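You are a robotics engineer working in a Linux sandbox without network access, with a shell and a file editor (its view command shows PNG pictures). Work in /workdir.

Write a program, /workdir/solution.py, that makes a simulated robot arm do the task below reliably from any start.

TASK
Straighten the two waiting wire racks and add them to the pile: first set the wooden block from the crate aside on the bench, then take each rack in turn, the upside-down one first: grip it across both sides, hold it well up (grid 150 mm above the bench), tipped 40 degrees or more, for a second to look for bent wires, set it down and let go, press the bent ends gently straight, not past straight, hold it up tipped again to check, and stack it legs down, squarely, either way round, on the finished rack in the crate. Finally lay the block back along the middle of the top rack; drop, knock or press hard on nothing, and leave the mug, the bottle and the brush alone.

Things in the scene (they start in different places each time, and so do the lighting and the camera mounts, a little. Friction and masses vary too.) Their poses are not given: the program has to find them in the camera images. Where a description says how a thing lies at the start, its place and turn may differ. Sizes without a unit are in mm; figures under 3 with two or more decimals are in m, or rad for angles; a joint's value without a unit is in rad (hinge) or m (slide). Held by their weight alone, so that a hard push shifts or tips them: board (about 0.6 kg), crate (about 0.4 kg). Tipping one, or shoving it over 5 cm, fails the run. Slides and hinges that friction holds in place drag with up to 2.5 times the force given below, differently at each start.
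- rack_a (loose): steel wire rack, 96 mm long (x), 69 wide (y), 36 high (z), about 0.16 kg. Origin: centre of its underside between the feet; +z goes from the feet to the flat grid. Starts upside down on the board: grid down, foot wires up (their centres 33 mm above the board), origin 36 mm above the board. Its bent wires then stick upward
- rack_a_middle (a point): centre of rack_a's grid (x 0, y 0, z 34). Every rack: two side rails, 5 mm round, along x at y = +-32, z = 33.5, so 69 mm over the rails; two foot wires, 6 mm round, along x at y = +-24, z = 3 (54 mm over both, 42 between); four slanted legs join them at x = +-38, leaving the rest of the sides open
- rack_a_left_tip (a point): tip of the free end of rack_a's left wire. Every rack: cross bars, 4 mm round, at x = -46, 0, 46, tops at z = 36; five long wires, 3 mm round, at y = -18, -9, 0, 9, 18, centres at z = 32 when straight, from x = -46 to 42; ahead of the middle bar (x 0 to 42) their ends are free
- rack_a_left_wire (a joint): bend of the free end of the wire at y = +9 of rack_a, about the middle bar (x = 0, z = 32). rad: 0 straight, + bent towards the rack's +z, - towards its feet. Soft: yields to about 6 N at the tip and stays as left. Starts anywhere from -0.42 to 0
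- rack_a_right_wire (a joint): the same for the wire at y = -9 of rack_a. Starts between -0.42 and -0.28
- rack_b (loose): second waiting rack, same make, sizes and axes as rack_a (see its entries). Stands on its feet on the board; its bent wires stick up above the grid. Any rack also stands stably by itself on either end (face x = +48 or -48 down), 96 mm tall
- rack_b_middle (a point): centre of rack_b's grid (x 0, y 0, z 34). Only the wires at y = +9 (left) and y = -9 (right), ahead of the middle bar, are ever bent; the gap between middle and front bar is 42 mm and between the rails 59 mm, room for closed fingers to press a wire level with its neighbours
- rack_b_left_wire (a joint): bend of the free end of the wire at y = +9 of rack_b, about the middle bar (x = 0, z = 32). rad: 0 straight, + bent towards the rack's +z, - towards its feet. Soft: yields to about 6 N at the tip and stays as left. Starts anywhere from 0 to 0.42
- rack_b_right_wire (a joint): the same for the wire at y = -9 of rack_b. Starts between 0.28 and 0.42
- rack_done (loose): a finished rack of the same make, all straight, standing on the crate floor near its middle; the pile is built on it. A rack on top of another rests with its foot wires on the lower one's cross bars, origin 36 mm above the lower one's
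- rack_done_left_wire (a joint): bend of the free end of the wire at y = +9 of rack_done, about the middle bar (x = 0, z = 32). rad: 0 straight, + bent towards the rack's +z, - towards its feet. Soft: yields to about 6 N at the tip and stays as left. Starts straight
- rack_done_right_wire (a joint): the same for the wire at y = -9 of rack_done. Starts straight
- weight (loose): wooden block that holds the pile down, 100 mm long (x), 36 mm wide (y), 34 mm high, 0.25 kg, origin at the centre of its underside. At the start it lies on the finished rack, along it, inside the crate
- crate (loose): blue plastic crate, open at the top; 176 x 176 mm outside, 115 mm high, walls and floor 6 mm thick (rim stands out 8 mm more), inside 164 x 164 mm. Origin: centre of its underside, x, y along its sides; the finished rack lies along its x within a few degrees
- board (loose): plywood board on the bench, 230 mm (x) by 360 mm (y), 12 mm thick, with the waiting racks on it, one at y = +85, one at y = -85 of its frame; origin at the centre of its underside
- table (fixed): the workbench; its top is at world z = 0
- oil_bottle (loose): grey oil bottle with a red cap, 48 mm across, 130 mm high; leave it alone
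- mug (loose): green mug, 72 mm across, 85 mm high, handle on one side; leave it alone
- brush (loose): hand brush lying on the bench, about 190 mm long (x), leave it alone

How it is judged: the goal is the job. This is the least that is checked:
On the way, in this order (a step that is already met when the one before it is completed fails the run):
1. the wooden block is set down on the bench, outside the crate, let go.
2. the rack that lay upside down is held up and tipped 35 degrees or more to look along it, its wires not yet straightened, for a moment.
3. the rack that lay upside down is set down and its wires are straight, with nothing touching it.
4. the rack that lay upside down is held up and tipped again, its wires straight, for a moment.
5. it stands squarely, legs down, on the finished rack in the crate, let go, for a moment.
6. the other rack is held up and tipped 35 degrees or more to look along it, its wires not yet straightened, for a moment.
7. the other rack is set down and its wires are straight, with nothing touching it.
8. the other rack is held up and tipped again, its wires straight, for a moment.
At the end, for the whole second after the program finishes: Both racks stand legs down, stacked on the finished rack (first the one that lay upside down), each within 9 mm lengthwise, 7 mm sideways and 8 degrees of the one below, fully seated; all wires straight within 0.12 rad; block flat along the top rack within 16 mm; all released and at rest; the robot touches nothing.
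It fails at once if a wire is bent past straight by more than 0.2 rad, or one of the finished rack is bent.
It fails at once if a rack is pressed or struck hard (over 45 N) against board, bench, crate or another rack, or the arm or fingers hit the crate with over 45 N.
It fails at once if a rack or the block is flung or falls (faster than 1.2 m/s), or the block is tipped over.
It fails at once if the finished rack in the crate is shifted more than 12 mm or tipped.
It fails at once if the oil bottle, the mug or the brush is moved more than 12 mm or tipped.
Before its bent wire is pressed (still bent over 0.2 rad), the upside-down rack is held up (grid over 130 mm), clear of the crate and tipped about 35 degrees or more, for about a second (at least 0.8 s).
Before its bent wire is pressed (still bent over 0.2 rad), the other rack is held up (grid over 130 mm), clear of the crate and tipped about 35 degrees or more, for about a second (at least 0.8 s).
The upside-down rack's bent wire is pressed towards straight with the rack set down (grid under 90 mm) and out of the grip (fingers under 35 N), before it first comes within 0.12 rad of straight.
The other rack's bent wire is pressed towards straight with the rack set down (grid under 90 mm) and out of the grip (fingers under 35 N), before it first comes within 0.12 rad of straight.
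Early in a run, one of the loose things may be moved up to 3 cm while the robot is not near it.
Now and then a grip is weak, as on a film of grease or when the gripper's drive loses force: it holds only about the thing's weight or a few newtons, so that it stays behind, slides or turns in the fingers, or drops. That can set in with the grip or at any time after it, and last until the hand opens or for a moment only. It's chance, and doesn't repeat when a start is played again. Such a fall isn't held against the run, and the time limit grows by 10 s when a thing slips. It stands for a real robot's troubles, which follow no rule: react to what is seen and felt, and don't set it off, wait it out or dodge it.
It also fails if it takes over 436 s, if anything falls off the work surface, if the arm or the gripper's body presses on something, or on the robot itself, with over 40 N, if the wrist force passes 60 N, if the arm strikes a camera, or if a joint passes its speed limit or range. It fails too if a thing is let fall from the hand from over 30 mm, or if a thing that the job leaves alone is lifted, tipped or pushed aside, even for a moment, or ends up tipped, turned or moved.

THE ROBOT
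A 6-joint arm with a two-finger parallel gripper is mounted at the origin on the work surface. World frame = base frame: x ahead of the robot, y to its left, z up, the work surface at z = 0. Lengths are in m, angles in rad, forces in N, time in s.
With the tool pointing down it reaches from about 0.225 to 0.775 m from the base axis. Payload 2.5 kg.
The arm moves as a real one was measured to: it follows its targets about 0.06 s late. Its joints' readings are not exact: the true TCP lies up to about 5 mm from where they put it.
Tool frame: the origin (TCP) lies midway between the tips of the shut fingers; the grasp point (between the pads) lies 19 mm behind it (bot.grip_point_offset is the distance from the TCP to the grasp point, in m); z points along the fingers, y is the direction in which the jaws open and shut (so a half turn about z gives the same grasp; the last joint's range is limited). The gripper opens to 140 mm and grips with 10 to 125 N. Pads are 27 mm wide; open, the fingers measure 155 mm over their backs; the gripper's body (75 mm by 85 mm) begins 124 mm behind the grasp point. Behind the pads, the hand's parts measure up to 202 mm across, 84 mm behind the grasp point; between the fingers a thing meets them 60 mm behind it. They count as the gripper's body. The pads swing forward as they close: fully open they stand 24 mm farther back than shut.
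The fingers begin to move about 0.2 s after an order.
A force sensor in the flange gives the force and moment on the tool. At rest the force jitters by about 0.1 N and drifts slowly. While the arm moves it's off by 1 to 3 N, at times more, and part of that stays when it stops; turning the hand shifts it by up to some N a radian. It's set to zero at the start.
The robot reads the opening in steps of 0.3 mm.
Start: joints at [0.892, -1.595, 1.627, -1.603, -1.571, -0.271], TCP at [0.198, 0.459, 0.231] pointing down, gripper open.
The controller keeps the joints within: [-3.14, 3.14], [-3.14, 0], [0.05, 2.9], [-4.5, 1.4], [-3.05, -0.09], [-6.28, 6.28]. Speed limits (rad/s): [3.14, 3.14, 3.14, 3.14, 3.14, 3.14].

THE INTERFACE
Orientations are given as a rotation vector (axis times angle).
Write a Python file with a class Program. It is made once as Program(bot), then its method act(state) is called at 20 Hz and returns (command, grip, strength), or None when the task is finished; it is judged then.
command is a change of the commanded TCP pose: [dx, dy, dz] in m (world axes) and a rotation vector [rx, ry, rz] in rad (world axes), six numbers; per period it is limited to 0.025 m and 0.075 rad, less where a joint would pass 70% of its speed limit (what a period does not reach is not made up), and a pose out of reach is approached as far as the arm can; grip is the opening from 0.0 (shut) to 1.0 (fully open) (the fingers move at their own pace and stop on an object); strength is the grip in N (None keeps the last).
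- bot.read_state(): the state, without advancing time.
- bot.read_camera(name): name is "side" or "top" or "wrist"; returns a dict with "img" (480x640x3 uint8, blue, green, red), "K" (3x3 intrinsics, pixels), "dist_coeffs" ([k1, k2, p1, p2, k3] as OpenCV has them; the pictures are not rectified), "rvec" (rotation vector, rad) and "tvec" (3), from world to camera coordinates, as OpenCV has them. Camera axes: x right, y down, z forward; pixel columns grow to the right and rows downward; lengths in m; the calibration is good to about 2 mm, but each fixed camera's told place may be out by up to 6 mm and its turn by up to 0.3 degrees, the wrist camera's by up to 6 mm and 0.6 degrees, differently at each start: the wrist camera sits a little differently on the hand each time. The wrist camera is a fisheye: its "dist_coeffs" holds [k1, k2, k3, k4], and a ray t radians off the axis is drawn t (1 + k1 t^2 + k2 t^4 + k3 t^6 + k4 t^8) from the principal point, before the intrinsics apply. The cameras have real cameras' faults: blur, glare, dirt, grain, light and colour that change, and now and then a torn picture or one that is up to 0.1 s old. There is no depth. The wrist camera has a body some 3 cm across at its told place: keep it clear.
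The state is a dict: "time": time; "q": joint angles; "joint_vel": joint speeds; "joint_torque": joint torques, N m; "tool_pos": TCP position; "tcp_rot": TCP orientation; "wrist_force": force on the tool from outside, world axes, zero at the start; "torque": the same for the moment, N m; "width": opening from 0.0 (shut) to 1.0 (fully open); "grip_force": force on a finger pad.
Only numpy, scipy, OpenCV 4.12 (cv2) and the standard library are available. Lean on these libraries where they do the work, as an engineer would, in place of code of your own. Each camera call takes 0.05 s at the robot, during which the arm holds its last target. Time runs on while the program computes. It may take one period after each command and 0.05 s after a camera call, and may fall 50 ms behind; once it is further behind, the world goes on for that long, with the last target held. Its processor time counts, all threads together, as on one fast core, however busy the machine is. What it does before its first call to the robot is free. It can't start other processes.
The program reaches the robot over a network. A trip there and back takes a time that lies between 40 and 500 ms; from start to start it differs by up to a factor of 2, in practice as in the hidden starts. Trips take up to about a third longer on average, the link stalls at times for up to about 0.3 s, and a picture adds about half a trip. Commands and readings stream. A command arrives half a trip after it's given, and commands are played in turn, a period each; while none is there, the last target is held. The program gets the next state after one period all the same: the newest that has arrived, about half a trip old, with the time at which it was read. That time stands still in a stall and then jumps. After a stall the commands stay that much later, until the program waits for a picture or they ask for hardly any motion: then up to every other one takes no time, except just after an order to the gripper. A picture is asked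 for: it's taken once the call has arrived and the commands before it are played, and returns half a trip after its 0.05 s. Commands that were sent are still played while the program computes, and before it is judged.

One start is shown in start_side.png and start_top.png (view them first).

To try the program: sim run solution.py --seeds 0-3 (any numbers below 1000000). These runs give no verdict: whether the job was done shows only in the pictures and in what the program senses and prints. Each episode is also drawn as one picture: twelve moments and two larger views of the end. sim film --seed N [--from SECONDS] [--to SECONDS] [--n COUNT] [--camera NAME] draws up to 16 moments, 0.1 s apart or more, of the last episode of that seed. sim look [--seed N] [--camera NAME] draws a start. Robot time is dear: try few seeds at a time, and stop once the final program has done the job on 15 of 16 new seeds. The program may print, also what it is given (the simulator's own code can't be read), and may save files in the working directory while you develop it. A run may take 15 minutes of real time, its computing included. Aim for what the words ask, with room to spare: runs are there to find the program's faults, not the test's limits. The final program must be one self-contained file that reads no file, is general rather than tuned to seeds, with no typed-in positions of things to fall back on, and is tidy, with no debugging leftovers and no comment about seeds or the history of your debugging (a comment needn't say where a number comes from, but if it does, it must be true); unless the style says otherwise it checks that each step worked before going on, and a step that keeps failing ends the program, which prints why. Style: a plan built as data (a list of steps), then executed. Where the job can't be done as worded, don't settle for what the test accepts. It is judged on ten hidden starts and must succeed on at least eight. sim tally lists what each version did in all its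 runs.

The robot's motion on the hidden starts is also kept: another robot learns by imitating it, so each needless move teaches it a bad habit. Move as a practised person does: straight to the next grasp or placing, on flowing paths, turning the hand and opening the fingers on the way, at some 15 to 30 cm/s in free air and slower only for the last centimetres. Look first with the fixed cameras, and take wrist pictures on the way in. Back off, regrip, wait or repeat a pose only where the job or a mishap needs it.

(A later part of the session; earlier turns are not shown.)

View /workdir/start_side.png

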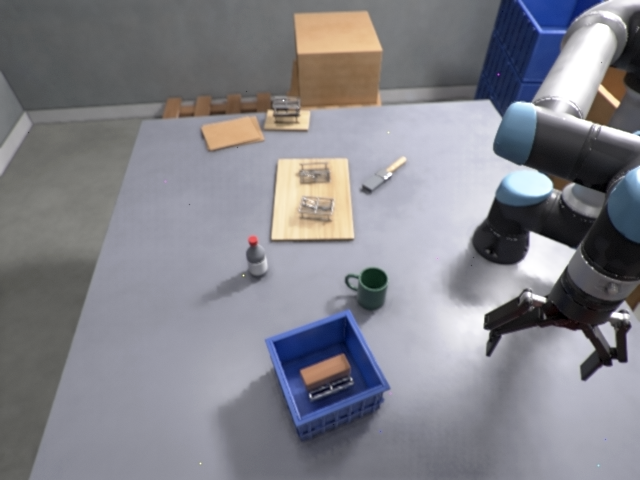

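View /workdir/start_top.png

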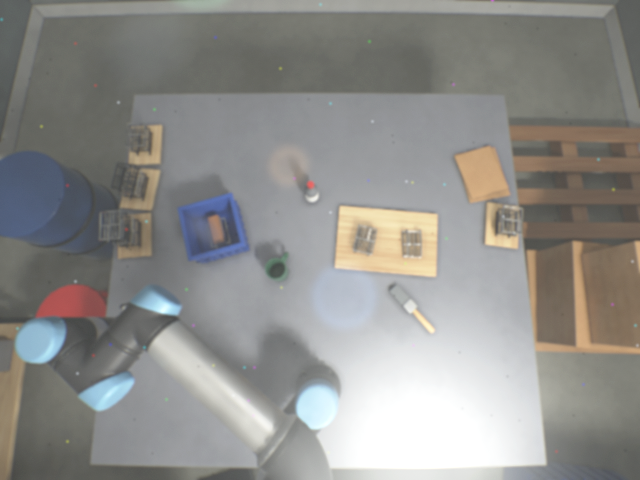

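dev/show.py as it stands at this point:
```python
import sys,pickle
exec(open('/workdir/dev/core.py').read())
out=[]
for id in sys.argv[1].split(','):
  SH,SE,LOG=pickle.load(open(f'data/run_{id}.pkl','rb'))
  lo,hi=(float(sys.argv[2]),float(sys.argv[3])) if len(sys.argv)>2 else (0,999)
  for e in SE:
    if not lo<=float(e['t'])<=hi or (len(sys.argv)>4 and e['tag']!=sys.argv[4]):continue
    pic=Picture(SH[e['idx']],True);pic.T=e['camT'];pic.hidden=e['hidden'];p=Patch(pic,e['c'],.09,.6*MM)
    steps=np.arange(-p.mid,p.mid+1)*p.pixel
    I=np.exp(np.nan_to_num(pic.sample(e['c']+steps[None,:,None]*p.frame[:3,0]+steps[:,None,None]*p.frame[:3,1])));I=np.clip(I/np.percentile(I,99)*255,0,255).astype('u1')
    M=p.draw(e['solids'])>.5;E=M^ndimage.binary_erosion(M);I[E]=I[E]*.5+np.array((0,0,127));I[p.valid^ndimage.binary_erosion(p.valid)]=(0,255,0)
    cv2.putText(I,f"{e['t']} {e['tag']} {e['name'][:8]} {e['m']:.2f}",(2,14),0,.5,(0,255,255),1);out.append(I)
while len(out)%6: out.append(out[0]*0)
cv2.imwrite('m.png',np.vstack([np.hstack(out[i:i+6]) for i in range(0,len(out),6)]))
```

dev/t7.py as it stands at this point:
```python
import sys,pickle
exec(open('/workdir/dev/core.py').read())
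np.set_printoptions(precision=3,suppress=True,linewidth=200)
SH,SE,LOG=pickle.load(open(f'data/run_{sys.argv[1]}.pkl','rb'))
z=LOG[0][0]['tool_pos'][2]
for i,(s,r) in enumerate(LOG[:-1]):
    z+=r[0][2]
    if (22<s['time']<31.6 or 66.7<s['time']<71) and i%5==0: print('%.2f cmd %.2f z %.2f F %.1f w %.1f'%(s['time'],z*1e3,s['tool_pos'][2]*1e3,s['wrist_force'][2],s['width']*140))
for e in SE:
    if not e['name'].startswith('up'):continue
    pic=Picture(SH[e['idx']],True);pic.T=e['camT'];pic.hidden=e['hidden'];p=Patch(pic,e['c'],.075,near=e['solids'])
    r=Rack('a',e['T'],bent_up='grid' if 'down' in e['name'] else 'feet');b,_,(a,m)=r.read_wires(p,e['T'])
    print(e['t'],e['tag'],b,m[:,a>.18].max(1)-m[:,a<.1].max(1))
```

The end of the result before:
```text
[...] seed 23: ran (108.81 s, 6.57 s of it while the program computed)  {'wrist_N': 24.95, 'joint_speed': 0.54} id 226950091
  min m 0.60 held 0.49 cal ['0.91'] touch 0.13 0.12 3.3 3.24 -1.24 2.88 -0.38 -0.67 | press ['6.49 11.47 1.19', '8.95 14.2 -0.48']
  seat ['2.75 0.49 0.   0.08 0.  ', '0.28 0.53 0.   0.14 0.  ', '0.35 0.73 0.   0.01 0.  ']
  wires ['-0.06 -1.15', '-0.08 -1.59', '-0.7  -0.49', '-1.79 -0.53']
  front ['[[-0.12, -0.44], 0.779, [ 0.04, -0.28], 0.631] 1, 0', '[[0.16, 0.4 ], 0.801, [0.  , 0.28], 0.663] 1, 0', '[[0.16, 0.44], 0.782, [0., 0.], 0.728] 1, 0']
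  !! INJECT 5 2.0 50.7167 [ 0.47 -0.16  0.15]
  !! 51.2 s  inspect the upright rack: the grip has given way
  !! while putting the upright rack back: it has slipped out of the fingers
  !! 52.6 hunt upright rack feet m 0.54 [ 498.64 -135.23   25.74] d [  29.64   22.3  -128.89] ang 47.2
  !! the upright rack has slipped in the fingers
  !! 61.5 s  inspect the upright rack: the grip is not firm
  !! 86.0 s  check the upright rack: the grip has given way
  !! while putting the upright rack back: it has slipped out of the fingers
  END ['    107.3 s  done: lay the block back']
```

```bash
cd /workdir; cat > dev/one.sh <<'E'
awk "/^seed $2: /{f=1;next} /^seed /{f=0} f" $1 | grep -v -e wires -e front\ up | cut -c1-140
E
sh dev/one.sh log2.txt 23 | sed -n '25,70p'; sh dev/one.sh log2.txt 21 | sed -n '4,36p'; python3 dev/show.py 226950091 45 100; python3 dev/plot.py 226950091 49 92
```

View /workdir/m.png

View /workdir/p.png

```text
     44.2 measure upside-down rack feet m 0.87 [495.37 270.87  61.19] d [-2.76 -0.4   0.  ] ang 0.1
     44.2 seat upside-down rack [2.75 0.49 0.   0.08 0.  ]
     44.7 s  done: stack the upside-down rack
     46.4 measure upright rack feet m 0.75 [ 460.43 -165.21   31.19] d [-0.82 -2.21  1.19] ang 1.9
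     50.2 held upright rack m 0.76 d [-0.51 -0.   -0.  ] ang 0.0 gain 0.003
    INJECT 5 2.0 50.7167 [ 0.47 -0.16  0.15]
     51.2 s  inspect the upright rack: the grip has given way
    while putting the upright rack back: it has slipped out of the fingers
     52.6 hunt upright rack feet m 0.54 [ 498.64 -135.23   25.74] d [  29.64   22.3  -128.89] ang 47.2
     61.0 held upright rack m 0.71 d [ 8.98 -0.08 -3.67] ang 2.0 gain 0.329
    the upright rack has slipped in the fingers
     61.5 s  inspect the upright rack: the grip is not firm
     63.3 held upright rack m 0.89 d [ 1.61  0.2  -2.23] ang 0.6 gain 0.029
     68.3 touch upright rack -1.24 False True
     69.5 measure upright rack feet m 0.88 [ 461.77 -165.64   31.19] d [ 1.35 -0.43  0.  ] ang 0.3
     72.6 held upright rack m 0.75 d [0.1  0.37 1.73] ang 1.5 gain 0.042
     73.9 s  done: inspect the upright rack
     75.5 touch upright rack 2.88 False True
     77.1 measure upright rack feet m 0.78 [ 461.57 -166.34   31.19] d [ 1.14 -1.13  0.  ] ang 0.4
     80.8 press 8.95 14.2 -0.48 True
     83.7 measure upright rack feet m 0.88 [ 460.01 -167.57   30.71] d [-1.56 -1.23 -0.48] ang 1.1
     84.2 s  done: straighten the upright rack
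     86.0 s  check the upright rack: the grip has given way
    while putting the upright rack back: it has slipped out of the fingers
     87.3 measure upright rack feet m 0.83 [ 454.72 -161.79   30.71] d [-5.29  5.78  0.  ] ang 1.1
     90.9 held upright rack m 0.74 d [-0.04 -0.08  0.  ] ang 0.3 gain 0.011
     92.2 s  done: check the upright rack
     94.1 held upright rack m 0.55 d [ 0.62 -0.17 -0.  ] ang 0.0 gain 0.017
     94.1 measure upside-down rack feet m 0.83 [494.93 271.04  60.71] d [-0.44  0.17 -0.48] ang 0.2
     96.8 touch upright rack -0.38 False True
     98.0 measure upright rack feet m 0.86 [495.2  270.5   96.71] d [ 0.27 -0.54  0.  ] ang 0.1
     98.0 seat upright rack [0.28 0.53 0.   0.14 0.  ]
     98.4 s  done: stack the upright rack
     99.5 measure block feet m 0.91 [499.96  58.41  17.71] d [-0.04 -1.59  0.71] ang 0.0
    103.0 held block m 0.79 d [ 0.57  0.18 -0.  ] ang 0.0 gain 0.016
    103.0 measure upright rack feet m 0.79 [495.25 270.53  96.71] d [0.05 0.03 0.  ] ang 0.1
    105.7 touch block -0.67 False True
    106.8 measure block feet m 0.82 [495.57 269.79 131.71] d [ 0.32 -0.74  0.  ] ang 0.0
    106.8 seat block [0.35 0.73 0.   0.01 0.  ]
    107.3 s  done: lay the block back
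      0.0 calibrated [-0.26  1.25  1.21] 0.9139785
      0.0 s  done: survey the bench
      3.4 measure block feet m 0.78 [601.33 291.33  59.  ] d [16.33 -8.67  0.  ] ang 1.7
      3.4 measure finished rack feet m 0.80 [595.59 292.09  24.  ] d [-5.74  0.76  0.  ] ang 1.7
    INJECT 1 1.6 7.5 [0.58 0.12 0.1 ]
      8.0 s  set the block aside: the grip has given way
      8.9 held block m 0.82 d [0.48 0.09 8.93] ang 1.8 gain 0.233
    the block has slipped in the fingers
     10.2 held block m 0.80 d [-0.02  0.09  0.  ] ang 0.1 gain 0.011
     15.2 touch block 0.42 False True
     15.6 s  done: set the block aside
     17.0 measure upside-down rack grid m 0.61 [ 467.16 -201.15   30.  ] d [ -6.04 -12.7    0.  ] ang 1.5
     17.0 measure upside-down rack feet m 0.29 [ 467.65 -207.57   30.  ] d [ 0.49 -6.42 -0.  ] ang 0.7
     21.0 held upside-down rack m 0.82 d [-1.31  0.28 -0.  ] ang 0.0 gain 0.019
     22.5 s  done: inspect the upside-down rack
     25.0 touch upside-down rack 0.12 False True
     26.2 measure upside-down rack grid m 0.84 [ 467.41 -202.7    30.  ] d [ 0.24 -1.54  0.  ] ang 0.1
     30.2 press 11.12 15.85 0.85 True
     33.6 measure upside-down rack grid m 0.79 [ 465.05 -203.1    30.85] d [-2.36 -0.4   0.85] ang 0.4
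     34.2 s  done: straighten the upside-down rack
     36.1 s  check the upside-down rack: the grip has given way
    while putting the upside-down rack back: it has slipped out of the fingers
     37.3 measure upside-down rack grid m 0.79 [ 463.64 -207.56   30.85] d [-1.41 -4.46  0.  ] ang 0.4
     41.2 held upside-down rack m 0.72 d [0.71 0.51 0.  ] ang 0.5 gain 0.011
     42.5 s  done: check the upside-down rack
     44.6 touch upside-down rack 3.96 False True
     47.2 measure upside-down rack front m 0.69 [ 460.72 -202.42   60.85] d [-6.45 -1.26  0.  ] ang 0.1
     51.7 held upside-down rack m 0.38 d [ 2.37 -0.05 -0.  ] ang 0.2 gain 0.036
     51.7 measure finished rack feet m 0.62 [596.66 293.68  24.85] d [1.07 1.59 0.85] ang 0.5
     54.1 touch upside-down rack 5.1 False True
     55.7 measure upside-down rack feet m 0.75 [600.55 292.15  60.85] d [ 3.89 -1.53  0.  ] ang 0.4
     55.7 seat upside-down rack [4.18 0.11 0.   0.37 0.  ]
     56.3 s  done: stack the upside-down rack
```

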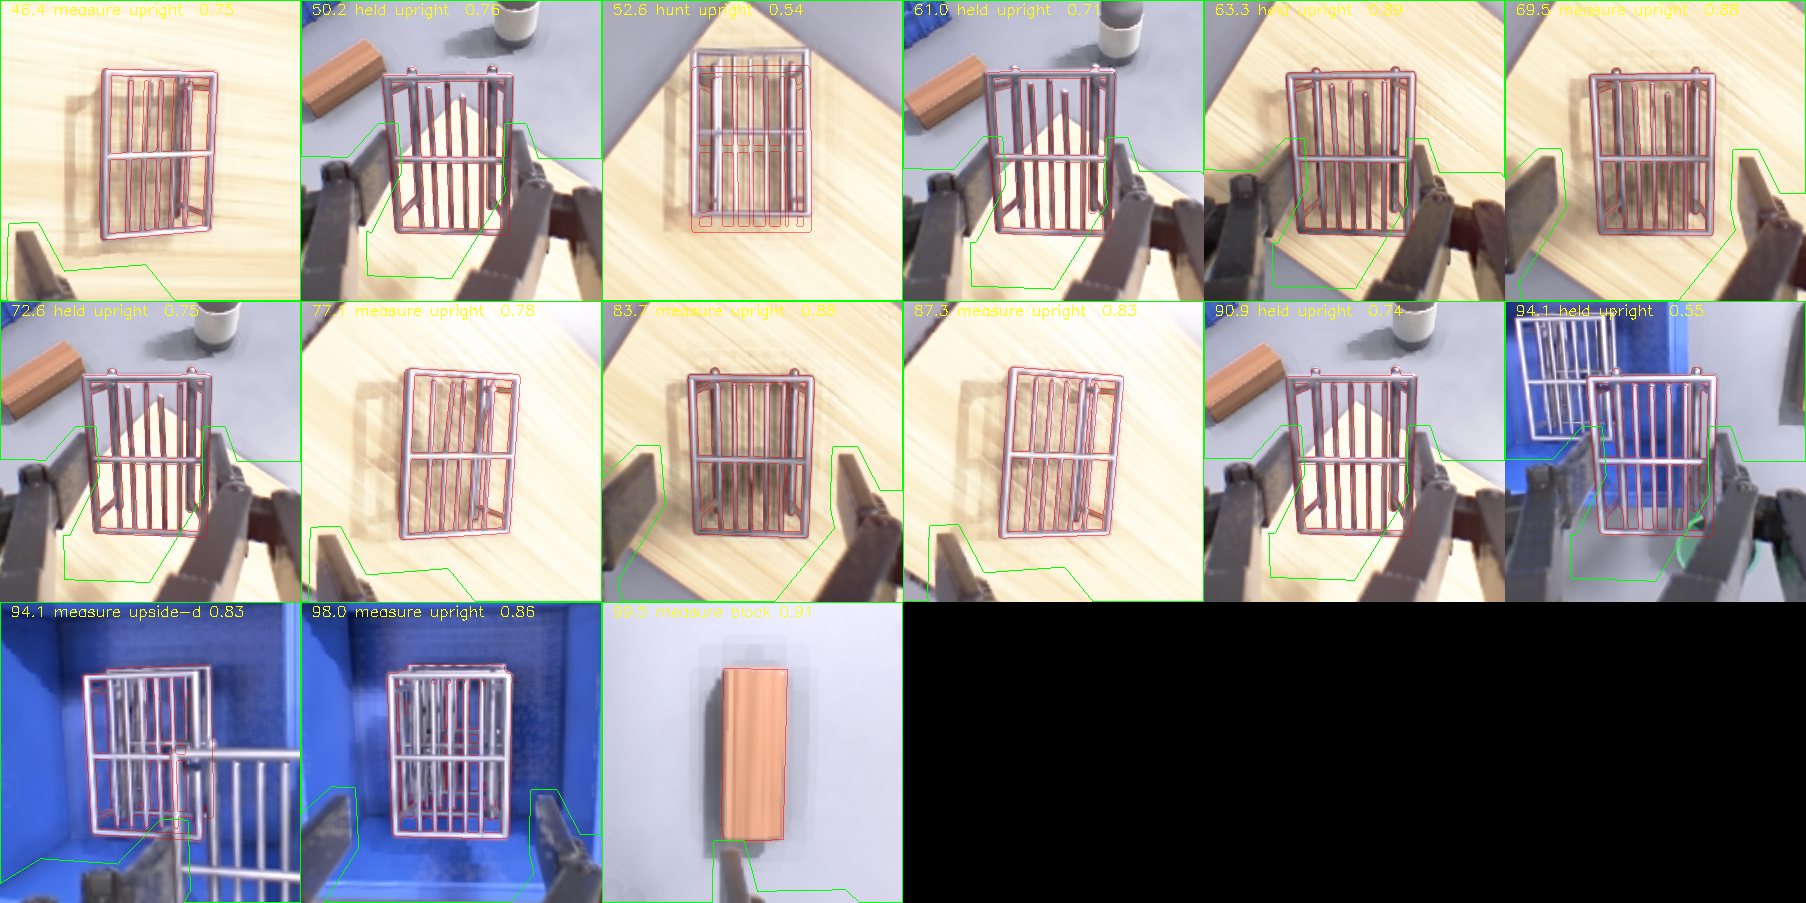

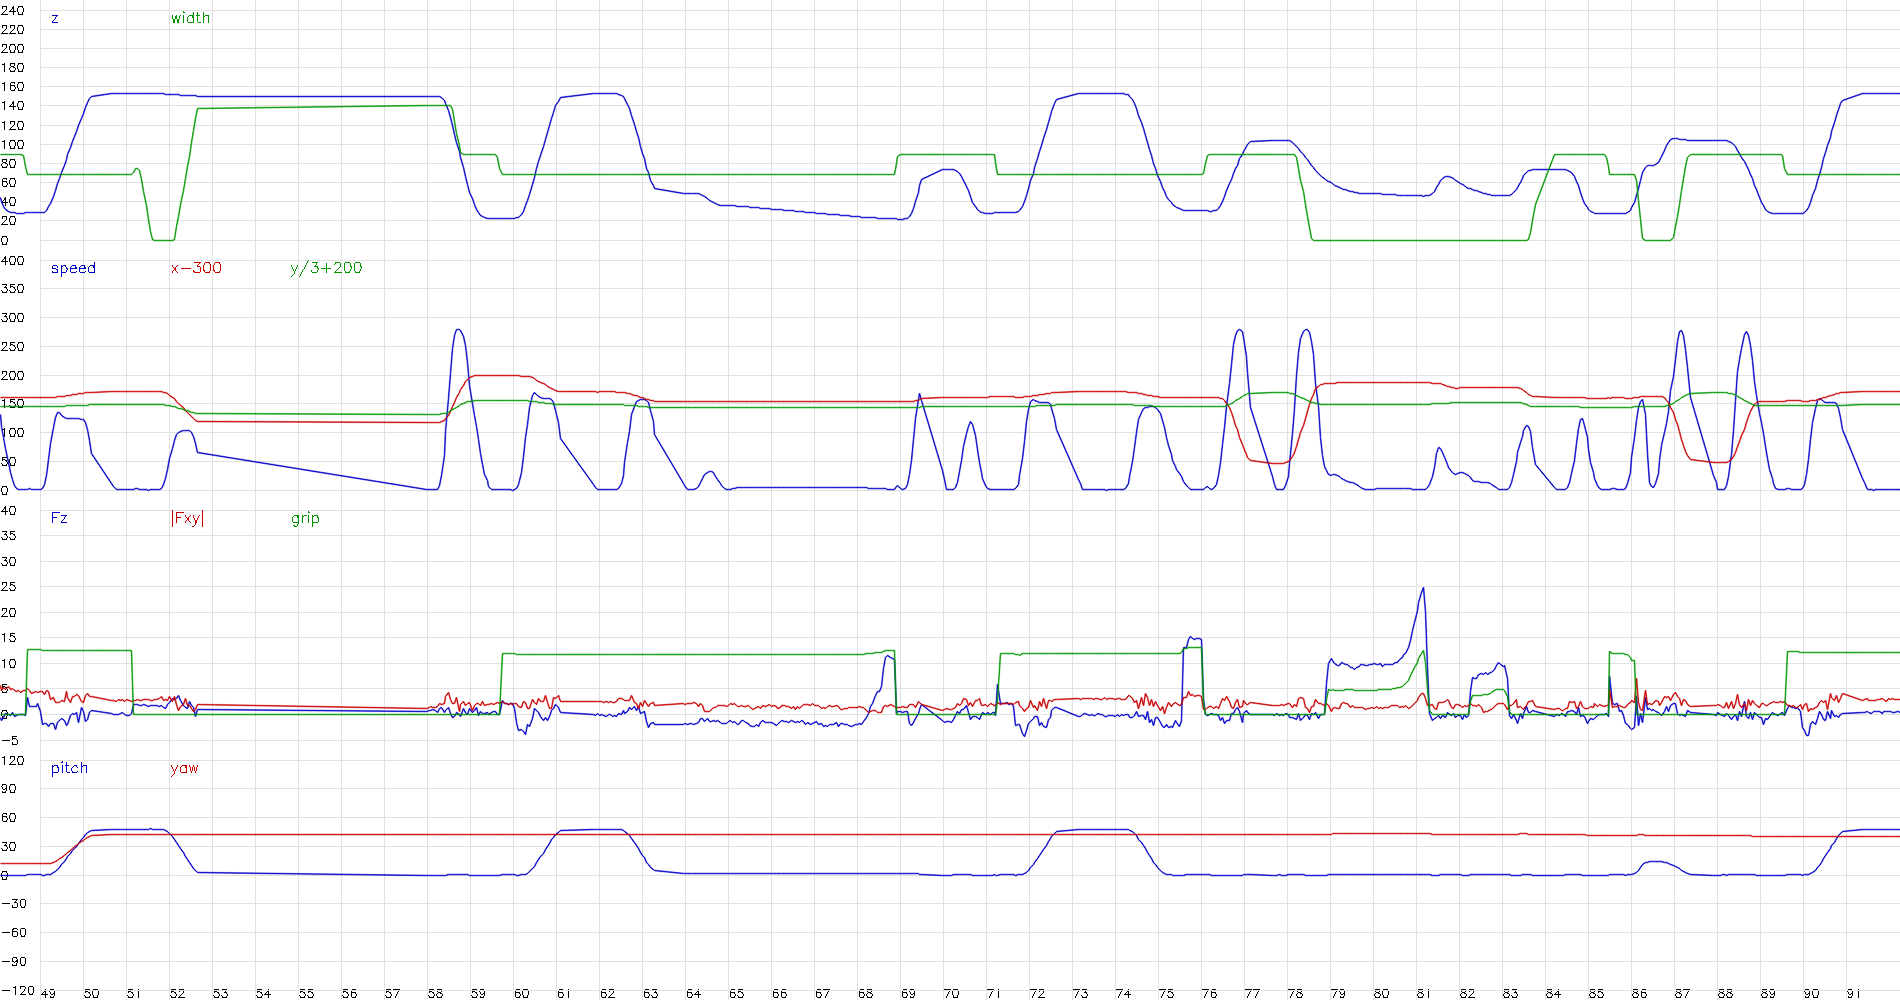

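```bash
cd /workdir; cat > dev/t9.py <<'E'
import sys,pickle,glob,types,time
exec(open('/workdir/dev/core.py').read())
np.set_printoptions(precision=1,suppress=True,linewidth=200)
SH,SE,LOG=pickle.load(open('data/run_226950091.pkl','rb'))
e=[e for e in SE if e['tag']=='hunt'][0]
pic=Picture(SH[e['idx']],True);pic.T=e['camT'];pic.hidden=e['hidden']
cv2.imwrite('m.png',cv2.resize(SH[e['idx']]['img'][120:360,160:480],None,fx=3,fy=3))
r=Rack('r',e['T'],.012)
for dx in range(-20,8,3):
    T=shift(z=.005)@e['T']@shift(dx*MM)
    U,m,p=refine(pic,r,T,r.solids,RESTING);V,m2,p=refine(pic,r,T,r.solids,FREE)
    print(dx,p.match(r.solids(T)),apply(U,r.middle)*1e3,m,apply(V,r.middle)*1e3,m2)
E
python3 dev/t9.py
```

View /workdir/m.png

```text
-20 0.31982583 [ 484.9 -148.1   30.5] 0.337888 [ 484.8 -148.    27.2] 0.34462333
-17 0.33922243 [ 486.7 -146.5   30.5] 0.3521446 [ 487.6 -145.4   25.5] 0.38127762
-14 0.36551452 [ 488.8 -144.5   30.6] 0.37630284 [ 489.6 -143.5   26.1] 0.40118486
-11 0.39113402 [ 490.8 -142.6   30.6] 0.39519238 [ 491.8 -141.5   25.9] 0.42125046
-8 0.40847158 [ 493.7 -140.    30.6] 0.42394507 [ 494.  -139.5   24.3] 0.4533137
-5 0.4365536 [ 496.5 -137.4   30.7] 0.48162562 [ 497.2 -136.5   24.4] 0.5144818
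-2 0.48034555 [ 497.5 -136.5   30.7] 0.49187887 [ 498.6 -135.2   24.7] 0.5330353
1 0.46679604 [ 498.5 -135.6   30.8] 0.4904303 [ 499.2 -134.7   24.8] 0.5196135
4 0.3976496 [ 504.9 -129.6   30.8] 0.7982469 [ 505.5 -129.1   25.2] 0.82602274
7 0.6478088 [ 505.2 -129.3   30.8] 0.80530083 [ 505.5 -128.9   26.5] 0.8443233
```

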